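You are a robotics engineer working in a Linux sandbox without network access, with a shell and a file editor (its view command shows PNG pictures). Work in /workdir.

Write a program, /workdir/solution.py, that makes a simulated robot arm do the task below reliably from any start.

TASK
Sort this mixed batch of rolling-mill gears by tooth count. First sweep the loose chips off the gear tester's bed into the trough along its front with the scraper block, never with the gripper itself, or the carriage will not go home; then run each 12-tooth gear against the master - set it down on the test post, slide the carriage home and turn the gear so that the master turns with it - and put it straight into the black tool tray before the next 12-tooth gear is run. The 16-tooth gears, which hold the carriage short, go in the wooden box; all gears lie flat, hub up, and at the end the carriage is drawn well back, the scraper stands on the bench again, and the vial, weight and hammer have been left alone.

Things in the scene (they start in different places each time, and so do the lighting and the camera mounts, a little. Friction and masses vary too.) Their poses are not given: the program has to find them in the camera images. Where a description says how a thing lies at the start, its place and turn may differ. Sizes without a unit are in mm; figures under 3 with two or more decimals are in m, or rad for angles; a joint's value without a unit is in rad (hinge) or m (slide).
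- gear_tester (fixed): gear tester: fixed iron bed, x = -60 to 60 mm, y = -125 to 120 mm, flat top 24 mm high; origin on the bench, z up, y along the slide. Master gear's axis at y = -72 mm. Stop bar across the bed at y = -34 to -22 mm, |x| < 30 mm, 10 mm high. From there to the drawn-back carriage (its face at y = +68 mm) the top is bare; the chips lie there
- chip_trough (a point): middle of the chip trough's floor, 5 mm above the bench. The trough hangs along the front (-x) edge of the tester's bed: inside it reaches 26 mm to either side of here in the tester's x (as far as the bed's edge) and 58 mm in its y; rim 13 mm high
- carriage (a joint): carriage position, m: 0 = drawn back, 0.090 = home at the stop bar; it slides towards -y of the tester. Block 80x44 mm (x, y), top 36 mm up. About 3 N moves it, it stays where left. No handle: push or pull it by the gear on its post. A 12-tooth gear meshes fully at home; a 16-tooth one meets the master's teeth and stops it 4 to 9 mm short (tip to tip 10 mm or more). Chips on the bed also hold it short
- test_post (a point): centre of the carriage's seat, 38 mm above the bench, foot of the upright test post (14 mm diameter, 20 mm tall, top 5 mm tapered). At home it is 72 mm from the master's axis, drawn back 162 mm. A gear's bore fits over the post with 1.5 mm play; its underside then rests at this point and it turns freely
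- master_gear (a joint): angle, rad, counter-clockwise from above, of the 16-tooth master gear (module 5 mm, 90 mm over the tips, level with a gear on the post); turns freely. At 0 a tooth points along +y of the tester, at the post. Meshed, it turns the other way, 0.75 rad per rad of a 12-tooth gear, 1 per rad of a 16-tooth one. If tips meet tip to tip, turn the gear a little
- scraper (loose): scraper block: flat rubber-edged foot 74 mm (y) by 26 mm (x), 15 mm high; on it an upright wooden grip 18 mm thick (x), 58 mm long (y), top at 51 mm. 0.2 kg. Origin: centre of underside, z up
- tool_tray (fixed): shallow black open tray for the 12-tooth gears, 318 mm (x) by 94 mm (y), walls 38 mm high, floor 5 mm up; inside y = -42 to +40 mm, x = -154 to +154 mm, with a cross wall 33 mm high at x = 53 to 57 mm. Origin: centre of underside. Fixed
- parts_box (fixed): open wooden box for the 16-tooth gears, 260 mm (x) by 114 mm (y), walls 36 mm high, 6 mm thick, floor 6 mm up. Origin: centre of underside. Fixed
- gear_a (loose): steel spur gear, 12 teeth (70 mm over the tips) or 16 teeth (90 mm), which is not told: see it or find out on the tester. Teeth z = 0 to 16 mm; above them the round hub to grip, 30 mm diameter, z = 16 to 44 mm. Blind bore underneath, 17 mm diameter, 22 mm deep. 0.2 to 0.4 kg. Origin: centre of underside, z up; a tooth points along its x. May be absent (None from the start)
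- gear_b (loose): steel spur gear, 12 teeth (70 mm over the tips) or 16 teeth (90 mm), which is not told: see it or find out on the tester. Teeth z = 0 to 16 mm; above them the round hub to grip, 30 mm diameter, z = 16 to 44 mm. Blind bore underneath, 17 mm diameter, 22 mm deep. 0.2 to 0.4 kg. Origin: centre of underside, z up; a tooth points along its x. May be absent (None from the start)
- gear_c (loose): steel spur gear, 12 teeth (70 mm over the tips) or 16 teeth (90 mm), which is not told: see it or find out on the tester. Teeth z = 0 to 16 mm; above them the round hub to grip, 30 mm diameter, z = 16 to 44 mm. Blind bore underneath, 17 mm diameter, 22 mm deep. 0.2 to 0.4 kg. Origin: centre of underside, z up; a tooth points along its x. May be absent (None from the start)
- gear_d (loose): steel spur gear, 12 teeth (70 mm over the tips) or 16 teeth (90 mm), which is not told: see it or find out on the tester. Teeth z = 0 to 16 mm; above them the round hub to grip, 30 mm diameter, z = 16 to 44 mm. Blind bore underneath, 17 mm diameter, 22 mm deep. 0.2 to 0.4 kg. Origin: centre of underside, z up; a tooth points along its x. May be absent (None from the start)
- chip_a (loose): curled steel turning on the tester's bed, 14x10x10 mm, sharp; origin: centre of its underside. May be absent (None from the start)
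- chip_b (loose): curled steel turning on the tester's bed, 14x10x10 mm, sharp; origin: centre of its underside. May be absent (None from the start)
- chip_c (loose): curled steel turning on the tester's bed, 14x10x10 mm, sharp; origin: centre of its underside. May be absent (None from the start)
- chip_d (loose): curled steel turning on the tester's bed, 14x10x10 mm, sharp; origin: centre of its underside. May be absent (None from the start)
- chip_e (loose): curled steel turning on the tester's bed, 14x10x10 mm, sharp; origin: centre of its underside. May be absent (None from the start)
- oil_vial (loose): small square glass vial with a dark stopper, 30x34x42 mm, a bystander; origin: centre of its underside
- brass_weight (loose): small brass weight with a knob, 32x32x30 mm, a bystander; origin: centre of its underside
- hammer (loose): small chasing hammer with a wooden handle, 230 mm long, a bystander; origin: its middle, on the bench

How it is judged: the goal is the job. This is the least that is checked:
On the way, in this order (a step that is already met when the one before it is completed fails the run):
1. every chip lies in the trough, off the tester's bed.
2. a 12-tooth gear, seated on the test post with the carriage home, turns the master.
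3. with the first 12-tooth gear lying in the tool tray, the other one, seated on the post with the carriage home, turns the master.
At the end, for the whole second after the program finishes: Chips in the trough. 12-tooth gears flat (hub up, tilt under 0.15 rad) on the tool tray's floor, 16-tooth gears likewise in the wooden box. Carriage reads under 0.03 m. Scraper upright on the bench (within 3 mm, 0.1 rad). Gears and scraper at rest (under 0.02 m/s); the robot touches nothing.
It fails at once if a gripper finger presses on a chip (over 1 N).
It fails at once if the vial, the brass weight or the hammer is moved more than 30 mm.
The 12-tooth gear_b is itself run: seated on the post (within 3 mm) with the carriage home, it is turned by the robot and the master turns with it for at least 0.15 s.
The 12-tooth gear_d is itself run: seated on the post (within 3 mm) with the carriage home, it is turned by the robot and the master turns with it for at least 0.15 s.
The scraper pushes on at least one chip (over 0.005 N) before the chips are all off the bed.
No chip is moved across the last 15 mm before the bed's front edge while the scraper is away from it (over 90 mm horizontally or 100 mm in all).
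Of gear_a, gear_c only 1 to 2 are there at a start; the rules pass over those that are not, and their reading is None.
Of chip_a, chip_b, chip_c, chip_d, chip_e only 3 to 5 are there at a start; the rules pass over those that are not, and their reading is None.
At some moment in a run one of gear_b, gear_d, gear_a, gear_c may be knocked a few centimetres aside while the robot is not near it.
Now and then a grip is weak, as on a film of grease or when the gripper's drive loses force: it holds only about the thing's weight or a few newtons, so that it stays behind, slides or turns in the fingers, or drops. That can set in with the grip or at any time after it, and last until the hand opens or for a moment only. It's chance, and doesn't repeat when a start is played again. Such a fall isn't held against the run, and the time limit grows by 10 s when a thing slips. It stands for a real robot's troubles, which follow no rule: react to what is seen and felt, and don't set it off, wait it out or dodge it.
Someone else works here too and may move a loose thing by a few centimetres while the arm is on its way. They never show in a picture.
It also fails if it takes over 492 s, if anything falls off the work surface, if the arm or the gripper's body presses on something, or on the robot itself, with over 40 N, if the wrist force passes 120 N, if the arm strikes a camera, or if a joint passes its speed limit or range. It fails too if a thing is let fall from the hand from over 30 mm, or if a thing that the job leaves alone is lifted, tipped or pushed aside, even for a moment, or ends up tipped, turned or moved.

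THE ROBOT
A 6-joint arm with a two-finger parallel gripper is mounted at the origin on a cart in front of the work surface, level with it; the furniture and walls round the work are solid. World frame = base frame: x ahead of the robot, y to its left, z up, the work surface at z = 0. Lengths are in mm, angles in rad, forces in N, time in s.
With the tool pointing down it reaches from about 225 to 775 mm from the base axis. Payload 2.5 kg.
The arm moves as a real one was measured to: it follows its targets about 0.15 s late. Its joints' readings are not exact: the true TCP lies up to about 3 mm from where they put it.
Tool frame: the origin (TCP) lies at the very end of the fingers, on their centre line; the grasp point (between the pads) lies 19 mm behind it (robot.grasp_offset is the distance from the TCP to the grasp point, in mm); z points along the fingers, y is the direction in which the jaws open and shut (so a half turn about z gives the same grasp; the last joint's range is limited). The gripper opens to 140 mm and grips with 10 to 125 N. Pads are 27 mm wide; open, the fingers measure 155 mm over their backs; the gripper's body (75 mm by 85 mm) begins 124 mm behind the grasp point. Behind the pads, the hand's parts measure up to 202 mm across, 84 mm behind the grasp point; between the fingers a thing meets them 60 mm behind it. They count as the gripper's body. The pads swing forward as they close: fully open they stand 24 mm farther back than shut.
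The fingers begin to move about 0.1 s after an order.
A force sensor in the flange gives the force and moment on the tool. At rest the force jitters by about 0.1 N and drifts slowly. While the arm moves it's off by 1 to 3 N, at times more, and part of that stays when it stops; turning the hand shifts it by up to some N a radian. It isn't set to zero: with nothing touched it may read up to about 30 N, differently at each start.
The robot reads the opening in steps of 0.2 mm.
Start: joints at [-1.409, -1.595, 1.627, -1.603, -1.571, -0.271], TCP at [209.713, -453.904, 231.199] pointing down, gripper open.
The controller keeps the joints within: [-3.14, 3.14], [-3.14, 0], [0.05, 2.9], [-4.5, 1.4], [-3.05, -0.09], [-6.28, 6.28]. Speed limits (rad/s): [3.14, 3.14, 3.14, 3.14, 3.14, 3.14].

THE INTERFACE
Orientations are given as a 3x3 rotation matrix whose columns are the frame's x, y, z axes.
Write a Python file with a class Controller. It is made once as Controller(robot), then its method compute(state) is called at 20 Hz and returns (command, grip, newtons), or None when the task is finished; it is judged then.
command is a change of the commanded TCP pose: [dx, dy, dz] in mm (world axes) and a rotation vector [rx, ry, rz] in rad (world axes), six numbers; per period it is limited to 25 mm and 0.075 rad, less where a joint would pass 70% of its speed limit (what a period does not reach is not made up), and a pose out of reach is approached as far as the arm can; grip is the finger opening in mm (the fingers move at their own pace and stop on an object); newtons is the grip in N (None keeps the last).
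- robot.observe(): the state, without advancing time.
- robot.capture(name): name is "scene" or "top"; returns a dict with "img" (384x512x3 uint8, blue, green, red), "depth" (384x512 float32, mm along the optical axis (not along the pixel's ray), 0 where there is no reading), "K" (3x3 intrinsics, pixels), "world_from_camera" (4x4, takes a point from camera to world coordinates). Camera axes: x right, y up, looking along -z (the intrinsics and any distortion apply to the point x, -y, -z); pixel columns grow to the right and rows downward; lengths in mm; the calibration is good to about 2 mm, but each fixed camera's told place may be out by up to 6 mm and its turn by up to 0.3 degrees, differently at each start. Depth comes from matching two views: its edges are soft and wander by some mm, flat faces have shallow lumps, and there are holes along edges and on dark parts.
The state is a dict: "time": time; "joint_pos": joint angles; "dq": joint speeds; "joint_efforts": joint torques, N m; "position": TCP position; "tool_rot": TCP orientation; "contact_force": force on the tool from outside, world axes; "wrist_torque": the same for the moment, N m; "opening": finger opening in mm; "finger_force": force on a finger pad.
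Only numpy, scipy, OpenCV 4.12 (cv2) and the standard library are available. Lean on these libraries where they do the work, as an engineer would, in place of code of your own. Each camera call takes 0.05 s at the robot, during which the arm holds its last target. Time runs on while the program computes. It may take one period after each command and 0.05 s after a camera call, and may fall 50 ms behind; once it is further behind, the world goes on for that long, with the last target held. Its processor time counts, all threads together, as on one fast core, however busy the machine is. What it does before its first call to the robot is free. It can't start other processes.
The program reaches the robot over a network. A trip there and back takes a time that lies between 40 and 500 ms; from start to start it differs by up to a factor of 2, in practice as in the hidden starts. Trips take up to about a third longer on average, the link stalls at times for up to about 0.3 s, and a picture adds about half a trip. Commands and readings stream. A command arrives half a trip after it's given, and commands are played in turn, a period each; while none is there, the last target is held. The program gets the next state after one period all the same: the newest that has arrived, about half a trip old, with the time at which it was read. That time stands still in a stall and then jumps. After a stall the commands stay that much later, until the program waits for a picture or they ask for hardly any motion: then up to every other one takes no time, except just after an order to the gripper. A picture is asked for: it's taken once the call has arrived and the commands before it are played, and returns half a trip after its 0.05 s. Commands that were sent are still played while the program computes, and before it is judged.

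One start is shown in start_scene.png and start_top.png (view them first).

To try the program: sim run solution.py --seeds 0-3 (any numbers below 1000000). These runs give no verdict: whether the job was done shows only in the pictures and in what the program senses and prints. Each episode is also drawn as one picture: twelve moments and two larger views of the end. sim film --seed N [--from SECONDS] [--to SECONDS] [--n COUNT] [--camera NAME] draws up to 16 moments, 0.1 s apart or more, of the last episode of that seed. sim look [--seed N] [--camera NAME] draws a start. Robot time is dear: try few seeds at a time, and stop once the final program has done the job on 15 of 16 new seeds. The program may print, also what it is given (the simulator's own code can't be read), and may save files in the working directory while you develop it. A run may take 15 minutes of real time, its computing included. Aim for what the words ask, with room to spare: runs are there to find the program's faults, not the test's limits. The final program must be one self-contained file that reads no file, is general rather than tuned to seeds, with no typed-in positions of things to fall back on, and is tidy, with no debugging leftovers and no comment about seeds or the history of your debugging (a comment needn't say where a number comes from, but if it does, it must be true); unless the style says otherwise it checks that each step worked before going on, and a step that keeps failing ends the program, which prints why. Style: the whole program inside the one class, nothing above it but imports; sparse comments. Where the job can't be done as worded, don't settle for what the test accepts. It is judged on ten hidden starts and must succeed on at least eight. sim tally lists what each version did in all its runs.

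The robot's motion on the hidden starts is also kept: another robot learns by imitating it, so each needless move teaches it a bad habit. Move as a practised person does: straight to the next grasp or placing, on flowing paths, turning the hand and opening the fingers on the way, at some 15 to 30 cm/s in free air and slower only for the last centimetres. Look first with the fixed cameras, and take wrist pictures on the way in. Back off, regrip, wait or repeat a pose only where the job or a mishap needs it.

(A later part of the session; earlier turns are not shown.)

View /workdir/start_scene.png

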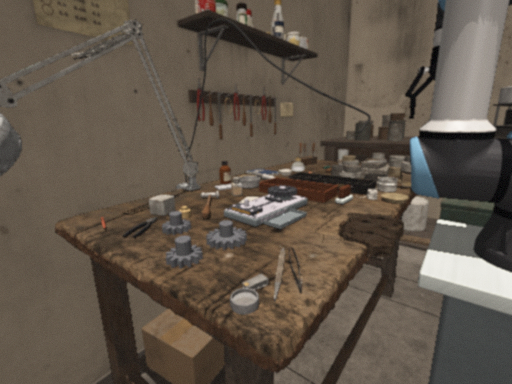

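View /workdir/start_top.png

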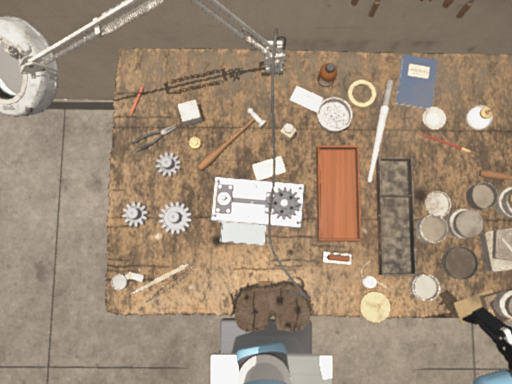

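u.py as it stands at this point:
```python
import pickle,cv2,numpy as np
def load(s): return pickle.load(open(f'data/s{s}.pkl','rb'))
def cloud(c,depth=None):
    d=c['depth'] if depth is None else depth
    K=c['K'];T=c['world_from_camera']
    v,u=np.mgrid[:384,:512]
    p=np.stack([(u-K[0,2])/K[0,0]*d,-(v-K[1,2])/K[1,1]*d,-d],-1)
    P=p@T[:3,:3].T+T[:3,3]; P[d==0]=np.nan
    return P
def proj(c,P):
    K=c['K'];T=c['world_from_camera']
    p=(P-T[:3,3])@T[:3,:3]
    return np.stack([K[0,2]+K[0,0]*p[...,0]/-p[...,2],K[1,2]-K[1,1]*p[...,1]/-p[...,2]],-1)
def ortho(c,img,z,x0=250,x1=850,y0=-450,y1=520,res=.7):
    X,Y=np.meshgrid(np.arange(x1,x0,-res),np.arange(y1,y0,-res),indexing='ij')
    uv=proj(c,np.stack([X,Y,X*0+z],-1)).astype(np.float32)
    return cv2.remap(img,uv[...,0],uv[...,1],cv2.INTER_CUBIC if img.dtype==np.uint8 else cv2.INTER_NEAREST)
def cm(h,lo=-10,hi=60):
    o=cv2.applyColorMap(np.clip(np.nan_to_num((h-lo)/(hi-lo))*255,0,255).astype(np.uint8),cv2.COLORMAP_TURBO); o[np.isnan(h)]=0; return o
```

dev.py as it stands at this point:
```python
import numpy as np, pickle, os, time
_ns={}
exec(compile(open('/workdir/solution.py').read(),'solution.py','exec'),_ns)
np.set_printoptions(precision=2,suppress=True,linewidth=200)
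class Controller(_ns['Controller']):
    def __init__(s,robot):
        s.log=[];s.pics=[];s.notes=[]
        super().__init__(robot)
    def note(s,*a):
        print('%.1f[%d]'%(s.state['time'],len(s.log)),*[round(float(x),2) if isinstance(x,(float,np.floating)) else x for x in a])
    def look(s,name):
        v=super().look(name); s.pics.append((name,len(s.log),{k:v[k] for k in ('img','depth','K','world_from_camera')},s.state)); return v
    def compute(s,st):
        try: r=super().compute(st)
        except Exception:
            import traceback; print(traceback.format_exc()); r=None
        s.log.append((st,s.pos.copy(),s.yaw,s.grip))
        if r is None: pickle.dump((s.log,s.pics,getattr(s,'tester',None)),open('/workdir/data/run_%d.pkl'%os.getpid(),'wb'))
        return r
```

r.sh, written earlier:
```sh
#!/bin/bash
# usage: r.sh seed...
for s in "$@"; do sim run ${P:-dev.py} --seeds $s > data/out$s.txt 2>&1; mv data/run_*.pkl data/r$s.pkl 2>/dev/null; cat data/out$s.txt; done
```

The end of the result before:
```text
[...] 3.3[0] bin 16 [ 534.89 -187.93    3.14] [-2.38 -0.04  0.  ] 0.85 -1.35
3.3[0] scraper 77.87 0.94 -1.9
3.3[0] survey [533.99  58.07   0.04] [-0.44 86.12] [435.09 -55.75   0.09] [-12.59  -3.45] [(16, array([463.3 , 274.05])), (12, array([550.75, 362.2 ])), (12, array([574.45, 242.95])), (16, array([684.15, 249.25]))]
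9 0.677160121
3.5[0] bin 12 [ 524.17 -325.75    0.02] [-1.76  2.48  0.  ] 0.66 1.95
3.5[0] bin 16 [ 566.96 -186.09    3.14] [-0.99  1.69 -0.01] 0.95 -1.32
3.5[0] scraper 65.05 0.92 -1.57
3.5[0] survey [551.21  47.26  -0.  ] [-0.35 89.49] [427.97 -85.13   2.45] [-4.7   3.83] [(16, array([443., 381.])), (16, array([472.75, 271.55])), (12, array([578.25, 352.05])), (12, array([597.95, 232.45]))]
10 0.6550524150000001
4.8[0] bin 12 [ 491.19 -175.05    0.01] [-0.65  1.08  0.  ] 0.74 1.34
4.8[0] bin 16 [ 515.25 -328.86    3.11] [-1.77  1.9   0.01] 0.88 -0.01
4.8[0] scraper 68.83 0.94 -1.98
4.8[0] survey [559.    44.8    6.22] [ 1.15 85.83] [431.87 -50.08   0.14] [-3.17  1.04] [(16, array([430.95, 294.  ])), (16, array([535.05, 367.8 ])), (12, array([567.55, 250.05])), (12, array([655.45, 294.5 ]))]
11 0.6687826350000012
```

```bash
cd /workdir; time ./r.sh 0; cat > pl.py <<'E'
import sys,pickle,numpy as np
np.set_printoptions(precision=2,suppress=True,linewidth=220)
log,pics,T=pickle.load(open(f'data/r{sys.argv[1]}.pkl','rb'))
a,b=int(sys.argv[2]),int(sys.argv[3]); k=int(sys.argv[4]) if len(sys.argv)>4 else 2
f0=np.mean([l[0]['contact_force'] for l in log[a:a+4]],0);m0=np.mean([l[0]['wrist_torque'] for l in log[a:a+4]],0)
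for i in range(a,min(b,len(log)),k):
    st,p,y,g=log[i]; print(i,'%.2f'%st['time'],p.round(1),st['position'].round(1),'y%.2f'%y,g,'o%.1f f%.1f'%(st['opening'],st['finger_force']),(st['contact_force']-f0).round(1),(st['wrist_torque']-m0))
E
```

```text
seed 0: ran (72.85 s, 1.07 s of it while the program computed)
  peaks (forces smoothed over 0.04 s; joint_speed as a share of its limit): {'wrist_N': 6.78, 'joint_speed': 0.41}; upsets: ['gear_b knocked at 47.8 s']
  printed:
    1.0[0] bin 12 [ 487.23 -169.84   -0.01] [ 0.54  0.84 -0.  ] 0.77 1.9
    1.0[0] bin 16 [ 545.53 -329.03   -0.01] [-3.54  2.48 -0.  ] 0.87 -0.64
    1.0[0] scraper 67.13 0.96 -2.22
    1.0[0] survey [548.69  43.87   0.06] [-0.07 86.1 ] [441.95 -36.98   0.25] [-10.75  -4.4 ] [(16, array([445.75, 382.3 ])), (16, array([469.7, 252.8])), (12, array([585.8, 246. ])), (12, array([595.95, 349.95]))]
    6.1[66] cap [441.95 -37.04  27.13] [ 0.   -0.06  0.13] [-3.97 -2.72] [0. 0.] 0.85 0.26
    6.1[66] take [4.51 1.63] 16.52
    12.0[170] cap [437.61 -38.15  27.04] [ 0.03 -0.03  0.04] [-4.1  -2.74] [-3.95 -2.71] 0.9 0.4
    14.7[210] hub [-1.17 -0.12]
    16.3[230] cap [582.17 243.64  24.35] [0.2  0.08 0.35] [-6.01 -0.55] [-3.88 -2.63] 0.75 1.58
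    16.3[230] take [-2.07 -1.89] 27.95
    17.4[253] insert
    20.7[319] slide
    24.5[394] turn
    25.5[415] back
    27.3[437] master [-0.09 -0.56] [0.06 0.08]
    30.5[486] cap [ 387.32 -171.92   29.05] [ 0.01 -0.02  0.05] [-4.81 -3.45] [-3.32 -3.37] 0.75 1.09
    34.0[542] hub [0.   0.45]
    35.6[562] cap [589.92 349.97  24.44] [0.2  0.14 0.44] [-7.01 -0.36] [-6.29 -0.12] 0.67 1.81
    35.6[562] take [ 0.14 -0.51] 27.95
    37.1[593] insert
    40.5[659] slide
    44.1[733] turn
    45.2[754] back
    46.9[775] master [0.06 0.08] [-0.18 -0.56]
    49.8[821] cap [ 483.22 -173.65   29.04] [ 0.02 -0.03  0.04] [-4.54 -2.65] [-4.34 -3.18] 0.77 1.03
    52.9[867] hub [ 0.43 -0.22]
    54.5[887] cap [464.33 251.5   24.42] [0.27 0.03 0.42] [-5.32 -0.41] [-5.63 -1.29] 0.75 1.23
    54.5[887] take [-0.5   0.21] 27.95
    58.5[955] cap [ 478.39 -331.65   30.03] [ 0.03 -0.    0.03] [-4.53 -2.41] [-4.97 -3.4 ] 0.69 1.53
    62.5[1022] hub [ 0.65 -0.21]
    64.1[1042] cap [439.82 382.41  24.42] [0.2  0.17 0.42] [-7.   -0.68] [-6.14 -0.05] 0.65 1.83
    64.1[1042] take [ 0.38 -0.59] 27.95
    68.7[1121] cap [ 603.47 -331.77   30.01] [-0.    0.02  0.01] [-5.12 -1.47] [-4.65 -2.01] 0.71 1.85
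    Done.
seed 0 drawn, picture: /workdir/pics/film_16_0.png
1 run

real	1m28.682s
user	0m0.027s
sys	0m0.011s
```

```bash
cd /workdir; python3 pl.py 0 222 460 3
```

View /workdir/pics/film_16_0.png

```text
222 15.27 [582.  243.6  24. ] [582.2 243.6  75. ] y-1.51 62.0 o62.0 f0.0 [0.  0.2 0.3] [-0.  0.  0.]
225 15.40 [582.  243.6  24. ] [582.2 243.6  62.5] y-1.51 0.0 o62.0 f0.0 [0.  0.1 0.3] [ 0.01 -0.    0.  ]
228 15.57 [582.  243.6  24. ] [582.1 243.6  42.5] y-1.51 0.0 o62.0 f0.0 [ 0.1 -0.8  0.2] [-0.01 -0.03 -0.01]
231 16.32 [582.  243.6  27.4] [582.2 243.6  24.4] y-1.51 0.0 o27.9 f29.8 [-1.   0.8  3.4] [ 0.08  0.21 -0.  ]
234 16.40 [582.  243.6  45.1] [582.2 243.6  24.4] y-1.51 0.0 o27.9 f29.8 [-1.   0.8  3.2] [ 0.08  0.21 -0.  ]
237 16.62 [580.3 239.   76.6] [582.2 243.6  24.4] y-1.53 0.0 o27.9 f29.8 [-0.8  0.9  3.3] [0.08 0.21 0.01]
240 16.76 [573.  218.8  99.2] [582.1 243.6  24.4] y-1.57 0.0 o27.9 f29.5 [ 0.3  1.3 -1.4] [ 0.11 -0.18  0.  ]
243 16.92 [560.3 183.2 106. ] [581.5 243.5  29.9] y-1.63 0.0 o27.9 f29.4 [ 0.3  0.1 -5.6] [-0.03 -0.03 -0.01]
246 17.07 [547.8 148.7 102.6] [581.5 243.   49.2] y-1.68 0.0 o27.9 f29.4 [ 0.3 -0.2 -4.9] [ 0.11 -0.05 -0.01]
249 17.23 [541.2 130.2  92.2] [578.9 234.8  79.4] y-1.69 0.0 o27.9 f29.4 [ 1.   1.1 -3.8] [ 0.21 -0.1  -0.  ]
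252 17.36 [540.4 128.1  85. ] [572.  214.9  97.4] y-1.69 0.0 o27.9 f29.4 [-0.   1.3 -3.3] [ 0.2  -0.08  0.  ]
255 17.50 [540.4 128.1  83.7] [560.7 183.1 104.2] y-1.69 0.0 o27.9 f29.4 [ 0.6  2.  -3.5] [ 0.02 -0.01 -0.01]
258 17.66 [540.4 128.1  82.2] [548.6 149.5 101.1] y-1.69 0.0 o27.9 f29.4 [-0.5  1.8 -2.7] [-0.18  0.07  0.  ]
261 17.81 [540.4 128.1  80.8] [542.1 132.7  91.6] y-1.69 0.0 o27.9 f29.4 [ 0.6  0.6 -3.8] [-0.14  0.04 -0.01]
264 17.94 [540.4 128.1  79.3] [540.5 128.9  86. ] y-1.69 0.0 o27.9 f29.4 [ 1.1  1.6 -3.4] [ 0.   -0.02 -0.01]
267 18.12 [540.4 128.1  78. ] [540.3 128.2  83.3] y-1.69 0.0 o27.9 f29.4 [ 1.5  1.8 -3.2] [ 0.05 -0.04 -0.01]
270 18.26 [540.4 128.1  78. ] [540.2 128.1  81.9] y-1.69 0.0 o27.9 f29.4 [ 0.9  1.3 -3.3] [ 0.04 -0.03 -0.  ]
273 18.41 [540.4 128.1  78. ] [540.2 128.1  80.5] y-1.69 0.0 o27.9 f29.4 [ 1.   1.  -3.1] [ 0.03 -0.03 -0.01]
276 18.55 [540.4 128.1  78. ] [540.2 128.1  79.1] y-1.69 0.0 o27.9 f29.4 [ 1.   1.4 -2.8] [ 0.04 -0.03  0.  ]
279 18.72 [540.4 128.1  78. ] [540.2 128.2  77.9] y-1.69 0.0 o27.9 f29.4 [ 0.8  1.4 -3.3] [ 0.04 -0.03 -0.  ]
282 18.85 [540.4 128.1  78. ] [540.2 128.1  77.8] y-1.69 0.0 o27.9 f29.4 [ 0.8  1.3 -3.3] [ 0.03 -0.02 -0.01]
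285 19.00 [540.4 128.1  76. ] [540.2 128.1  77.7] y-1.69 0.0 o27.9 f29.4 [ 0.7  1.  -3.3] [ 0.03 -0.02 -0.  ]
288 19.17 [540.4 128.1  73.8] [540.2 128.1  77.7] y-1.69 0.0 o27.9 f29.4 [ 1.2  1.5 -3.4] [ 0.03 -0.03 -0.  ]
291 19.31 [540.4 128.1  71.6] [540.2 128.1  77.7] y-1.69 0.0 o27.9 f29.4 [ 1.   1.3 -3.4] [ 0.03 -0.03 -0.  ]
294 19.47 [540.4 128.1  69.4] [540.2 128.1  77.3] y-1.69 0.0 o27.9 f29.4 [ 0.6  1.1 -3.1] [-0.08 -0.03 -0.  ]
297 19.61 [540.4 128.1  67.2] [540.3 128.   75.6] y-1.69 0.0 o27.9 f29.4 [ 1.6  1.6 -3.4] [-0.17 -0.07  0.  ]
300 19.77 [540.4 128.1  65. ] [540.3 128.   73.4] y-1.69 0.0 o27.9 f29.4 [ 1.3  0.9 -2.8] [-0.21 -0.06  0.  ]
303 19.88 [540.4 128.1  63. ] [540.2 128.   71.6] y-1.69 0.0 o27.9 f29.4 [ 0.7  0.8 -3.2] [-0.23 -0.06  0.  ]
306 20.07 [540.4 128.1  63. ] [540.2 128.   68.8] y-1.69 0.0 o27.9 f29.4 [ 1.3  1.2 -3.2] [-0.23 -0.08 -0.01]
309 20.19 [540.4 128.1  63. ] [540.2 128.   67.1] y-1.69 0.0 o27.9 f29.4 [ 1.2  0.8 -2.7] [-0.25 -0.08  0.  ]
312 20.37 [540.4 128.1  63. ] [540.3 128.   64.6] y-1.69 0.0 o27.9 f29.4 [ 0.8 -0.1 -2.8] [-0.28 -0.07 -0.  ]
315 20.52 [540.4 128.1  63. ] [540.3 128.   63.1] y-1.69 0.0 o27.9 f29.4 [ 1.3  0.3 -3.3] [-0.28 -0.1  -0.  ]
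318 20.68 [540.4 128.1  63. ] [540.2 128.   62.8] y-1.69 0.0 o27.9 f29.4 [ 1.7  0.4 -3.5] [-0.28 -0.09 -0.01]
321 20.81 [540.8 120.8  63. ] [540.2 128.   62.8] y-1.69 0.0 o27.9 f29.4 [ 1.4  0.5 -3.5] [-0.27 -0.09 -0.  ]
324 20.97 [541.5 109.   63. ] [540.3 128.   62.8] y-1.69 0.0 o27.9 f29.4 [ 1.6  0.4 -3.4] [-0.27 -0.09 -0.01]
327 21.10 [542.2  97.1  63. ] [540.3 128.   62.8] y-1.69 0.0 o27.9 f29.4 [ 1.4  0.6 -3.1] [-0.28 -0.08 -0.01]
330 21.27 [542.8  85.2  63. ] [540.3 127.   62.7] y-1.69 0.0 o27.9 f29.4 [ 1.6  2.4 -3.3] [ 0.17 -0.02 -0.01]
333 21.42 [543.5  73.3  63. ] [540.7 119.6  62.7] y-1.69 0.0 o27.9 f29.5 [ 1.   6.9 -3.1] [ 1.51  0.01 -0.02]
336 21.56 [544.2  61.5  63. ] [541.3 109.   62.7] y-1.69 0.0 o27.9 f29.5 [ 0.4  6.1 -4.5] [ 1.46  0.02 -0.02]
339 21.71 [544.6  54.2  63. ] [542.   97.3  62.7] y-1.69 0.0 o27.9 f29.5 [ 0.4  5.7 -4. ] [ 1.47  0.01 -0.02]
342 21.88 [544.6  53.2  63. ] [542.7  84.1  62.7] y-1.69 0.0 o27.9 f29.5 [ 0.7  5.1 -3.3] [ 1.46  0.   -0.01]
345 22.02 [544.7  52.   63. ] [543.4  72.9  62.7] y-1.69 0.0 o27.9 f29.5 [ 1.   6.2 -3.8] [ 1.46 -0.   -0.01]
348 22.18 [544.8  50.8  63. ] [544.   60.8  62.7] y-1.69 0.0 o27.9 f29.6 [ 0.7  4.7 -3.7] [ 1.2  -0.01 -0.02]
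351 22.32 [544.8  49.6  63. ] [544.3  55.5  62.7] y-1.69 0.0 o27.9 f29.6 [ 1.   5.4 -3.2] [ 1.13 -0.01 -0.01]
354 22.47 [544.9  48.4  63. ] [544.4  53.7  62.7] y-1.69 0.0 o27.9 f29.6 [ 0.6  5.3 -3.8] [ 1.17 -0.01 -0.01]
357 22.62 [545.   47.3  63. ] [544.4  52.3  62.7] y-1.69 0.0 o27.9 f29.6 [ 0.9  4.7 -3.7] [ 1.17 -0.02 -0.02]
360 22.75 [545.   46.1  63. ] [544.5  51.3  62.7] y-1.69 0.0 o27.9 f29.6 [ 1.2  5.1 -3.9] [ 1.16 -0.03 -0.02]
363 22.92 [545.1  44.9  63. ] [544.6  50.   62.7] y-1.69 0.0 o27.9 f29.6 [ 1.   5.3 -3.4] [ 1.17 -0.03 -0.01]
366 23.07 [545.2  43.7  63. ] [544.7  48.8  62.7] y-1.69 0.0 o27.9 f29.6 [ 1.   4.4 -3.1] [ 1.15 -0.04 -0.02]
369 23.23 [545.2  42.5  63. ] [544.7  47.6  62.7] y-1.69 0.0 o27.9 f29.6 [ 0.3  5.4 -3.5] [ 1.16 -0.03 -0.01]
372 23.38 [545.3  41.4  63. ] [544.8  46.4  62.7] y-1.69 0.0 o27.9 f29.6 [ 0.8  5.3 -3.8] [ 1.16 -0.03 -0.01]
375 23.51 [545.4  40.2  63. ] [544.9  45.3  62.7] y-1.69 0.0 o27.9 f29.6 [ 0.8  5.4 -3.5] [ 1.17 -0.03 -0.01]
378 23.68 [545.4  39.2  63. ] [545.   44.   62.7] y-1.69 0.0 o27.9 f29.6 [ 0.1  4.5 -3.4] [ 1.15  0.01 -0.01]
381 23.82 [545.4  39.2  63. ] [545.   43.   62.7] y-1.69 0.0 o27.9 f29.6 [ 0.9  4.6 -3.8] [ 1.15 -0.01 -0.01]
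384 23.94 [545.4  39.2  63. ] [545.1  41.9  62.7] y-1.69 0.0 o27.9 f29.6 [ 1.4  5.  -3.5] [ 1.16 -0.01 -0.01]
387 24.06 [545.4  39.2  63. ] [545.1  41.   62.7] y-1.69 0.0 o27.9 f29.6 [ 0.8  4.9 -4.4] [ 1.15 -0.01 -0.01]
390 24.06 [545.4  39.2  63. ] [545.1  41.   62.7] y-1.69 0.0 o27.9 f29.6 [ 0.8  4.9 -4.4] [ 1.15 -0.01 -0.01]
393 24.43 [545.4  39.2  63. ] [545.2  39.7  62.7] y-1.69 0.0 o27.9 f29.6 [ 1.3  4.5 -3.6] [ 1.11 -0.02 -0.02]
396 24.55 [545.4  39.6  63. ] [545.2  39.7  62.7] y-1.54 0.0 o27.9 f29.6 [ 1.5  4.4 -4. ] [ 1.12 -0.03 -0.01]
399 24.73 [545.4  39.8  63. ] [545.2  39.7  62.7] y-1.37 0.0 o27.9 f29.6 [ 0.8  4.7 -3.8] [ 1.11 -0.03 -0.01]
402 24.84 [545.4  40.   63. ] [545.2  39.7  62.7] y-1.20 0.0 o27.9 f29.6 [ 1.5  4.7 -3.4] [ 1.12 -0.03 -0.02]
405 25.02 [545.4  40.2  63. ] [545.1  39.8  62.7] y-1.03 0.0 o27.9 f29.6 [-0.4  3.1 -4.3] [ 0.8   0.45 -0.05]
408 25.13 [545.4  40.5  63. ] [545.   40.   62.6] y-0.86 0.0 o27.9 f29.6 [-0.7  2.7 -3.9] [ 0.82  0.3  -0.05]
411 25.31 [545.3  40.7  63. ] [545.1  40.3  62.6] y-0.82 0.0 o27.9 f29.6 [-1.1  2.1 -3.1] [ 0.91  0.15 -0.04]
414 25.48 [545.3  40.7  63. ] [545.1  40.5  62.7] y-0.82 0.0 o27.9 f29.6 [-1.2  1.3 -3.7] [ 1.08  0.18 -0.05]
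417 25.61 [544.9  48.4  63. ] [545.   40.8  62.7] y-0.82 0.0 o27.9 f29.6 [-1.5 -0.7 -3.5] [ 1.    0.34 -0.05]
420 25.77 [544.1  63.2  63. ] [545.   41.   62.7] y-0.82 0.0 o27.9 f29.6 [-2.3 -1.7 -1.9] [ 0.71  0.4  -0.03]
423 25.93 [543.3  78.   63. ] [545.   41.1  62.7] y-0.82 0.0 o27.9 f29.6 [-2.3 -2.5 -2.8] [ 0.64  0.36 -0.03]
426 26.06 [542.4  92.8  63. ] [545.   42.1  62.7] y-0.82 0.0 o27.9 f29.6 [-1.4 -6.1 -2.8] [-0.33 -0.07  0.01]
429 26.21 [541.6 107.6  63. ] [544.5  50.9  62.7] y-0.82 0.0 o27.9 f29.7 [ -2.1 -10.4  -4.6] [-1.74  0.21  0.01]
432 26.38 [540.8 121.7  63. ] [543.6  66.4  62.7] y-0.82 0.0 o27.9 f29.7 [ -1.7 -10.9  -3. ] [-1.71  0.34  0.01]
435 26.52 [540.6 125.1  63. ] [542.8  80.3  62.7] y-0.82 0.0 o27.9 f29.7 [-2.5 -8.6 -3.2] [-1.69  0.42  0.01]
438 27.35 [540.6 125.1  66.4] [540.2 124.7  62.7] y-0.82 0.0 o27.9 f29.8 [-2.2 -8.3 -3.2] [-1.28  0.51  0.01]
441 27.50 [540.6 125.1  83.2] [540.2 124.7  62.7] y-0.82 0.0 o27.9 f29.8 [-2.2 -8.  -3.1] [-1.28  0.51  0.01]
444 27.63 [536.2 116.6  97. ] [540.2 124.7  62.7] y-0.82 0.0 o27.9 f29.8 [-2.2 -7.9 -3. ] [-1.28  0.51  0.01]
447 27.79 [522.2  89.5 104.2] [540.1 124.7  63.2] y-0.82 0.0 o27.9 f29.7 [-1.6 -7.9 -5.1] [-1.27  0.22  0.01]
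450 27.95 [504.   54.2 106. ] [540.2 124.7  71.9] y-0.82 0.0 o27.9 f29.7 [-1.7 -8.4 -5. ] [-1.13  0.07  0.02]
453 28.07 [485.7  18.8 106. ] [539.8 123.8  84.9] y-0.82 0.0 o27.9 f29.8 [-0.4 -3.6 -2.7] [ 0.04 -0.16  0.  ]
456 28.25 [467.5 -16.6 106. ] [531.3 107.   98.8] y-0.82 0.0 o27.9 f29.8 [-0.9 -3.7 -4.1] [ 0.06 -0.17 -0.01]
459 28.40 [449.2 -51.9 106. ] [516.2  77.1 104.3] y-0.82 0.0 o27.9 f29.8 [-1.4 -4.5 -2.2] [-0.09 -0.09 -0.01]
```

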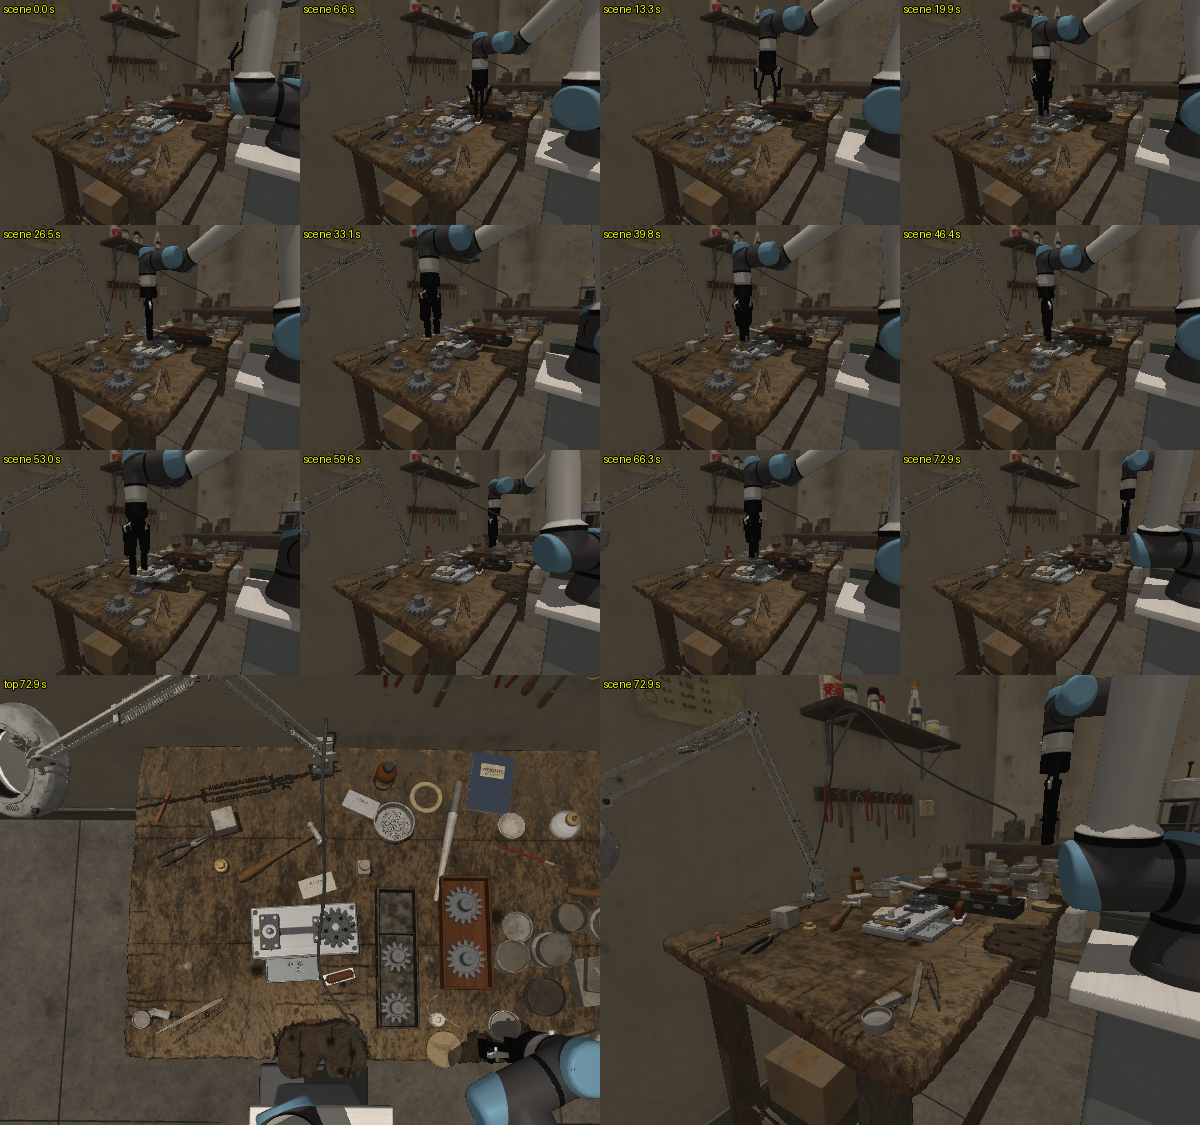

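```bash
cd /workdir; export OMP_NUM_THREADS=1 OPENBLAS_NUM_THREADS=1; cat > t4.py <<'E'
from u import *
import dev,time
from scipy import ndimage
class R:
    def __init__(s,d): s.d=d
    def observe(s): return s.d['state']
    def capture(s,n): return s.d[n][0]
def show(C,v):
    g=np.moveaxis(np.mgrid[60:-115:-1.,75:-30:-1.],0,-1)
    I=C.sample(v,v['img'].mean(2),C.at(C.tester,g),26).astype(np.float32)
    L=np.log(I+10)
    bg=ndimage.median_filter(L,size=(1,31))
    r=L-bg
    r2=r-ndimage.median_filter(r,size=(21,1))
    e=ndimage.gaussian_filter(np.abs(r2),2.5)
    lane=e[5:116,17:82]
    pk=np.sort(lane[(lane==ndimage.maximum_filter(lane,13))])[::-1][:7]
    print((pk*1000).round())
    return cv2.resize(np.hstack([cv2.cvtColor(np.clip((I-120)*1.9,0,255).astype(np.uint8),cv2.COLOR_GRAY2BGR),cm(e,0,.05)]),None,fx=2,fy=2)
ims=[]
dev.Controller.note=lambda *a:None
for s in range(12):
    C=dev.Controller(R(load(s))); C.survey(); ims.append(show(C,C.pics[0][2]))
log,pics,C.tester=pickle.load(open('data/r0.pkl','rb'))
for i in (3,4,6,-1): 
    if pics[i][0]=='top': ims.append(show(C,pics[i][2]))
ims+= [ims[0]*0]*(16-len(ims))
cv2.imwrite('m0.png',np.vstack([np.hstack(ims[i:i+4]) for i in range(0,16,4)]))
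E
python3 t4.py
```

View /workdir/m0.png

```text
[80. 59. 17. 16. 16. 15. 13.]
[58. 49. 40. 17. 16. 13. 11.]
[169. 130.  55.  50.  50.  32.  28.]
[123.  67.  50.  46.  23.  20.  18.]
[105.  26.  26.  17.  16.  14.  11.]
[248.  36.  31.  22.  22.  18.  17.]
[61. 39. 36. 33. 28. 24. 20.]
[124.  78.  47.  20.  12.  11.   9.]
[181.  40.  32.  31.  31.  24.  24.]
[149.  42.  20.  17.  16.  13.  10.]
[100.  19.  16.  15.  14.  12.  12.]
[65. 52. 49. 44. 41. 40. 38.]
[90. 81. 23. 21. 21. 20. 18.]
[23. 19. 18. 17. 14. 12. 12.]
[525.  59.  41.  32.  32.  27.  25.]
[209. 167. 154. 105.  18.  17.  17.]
```

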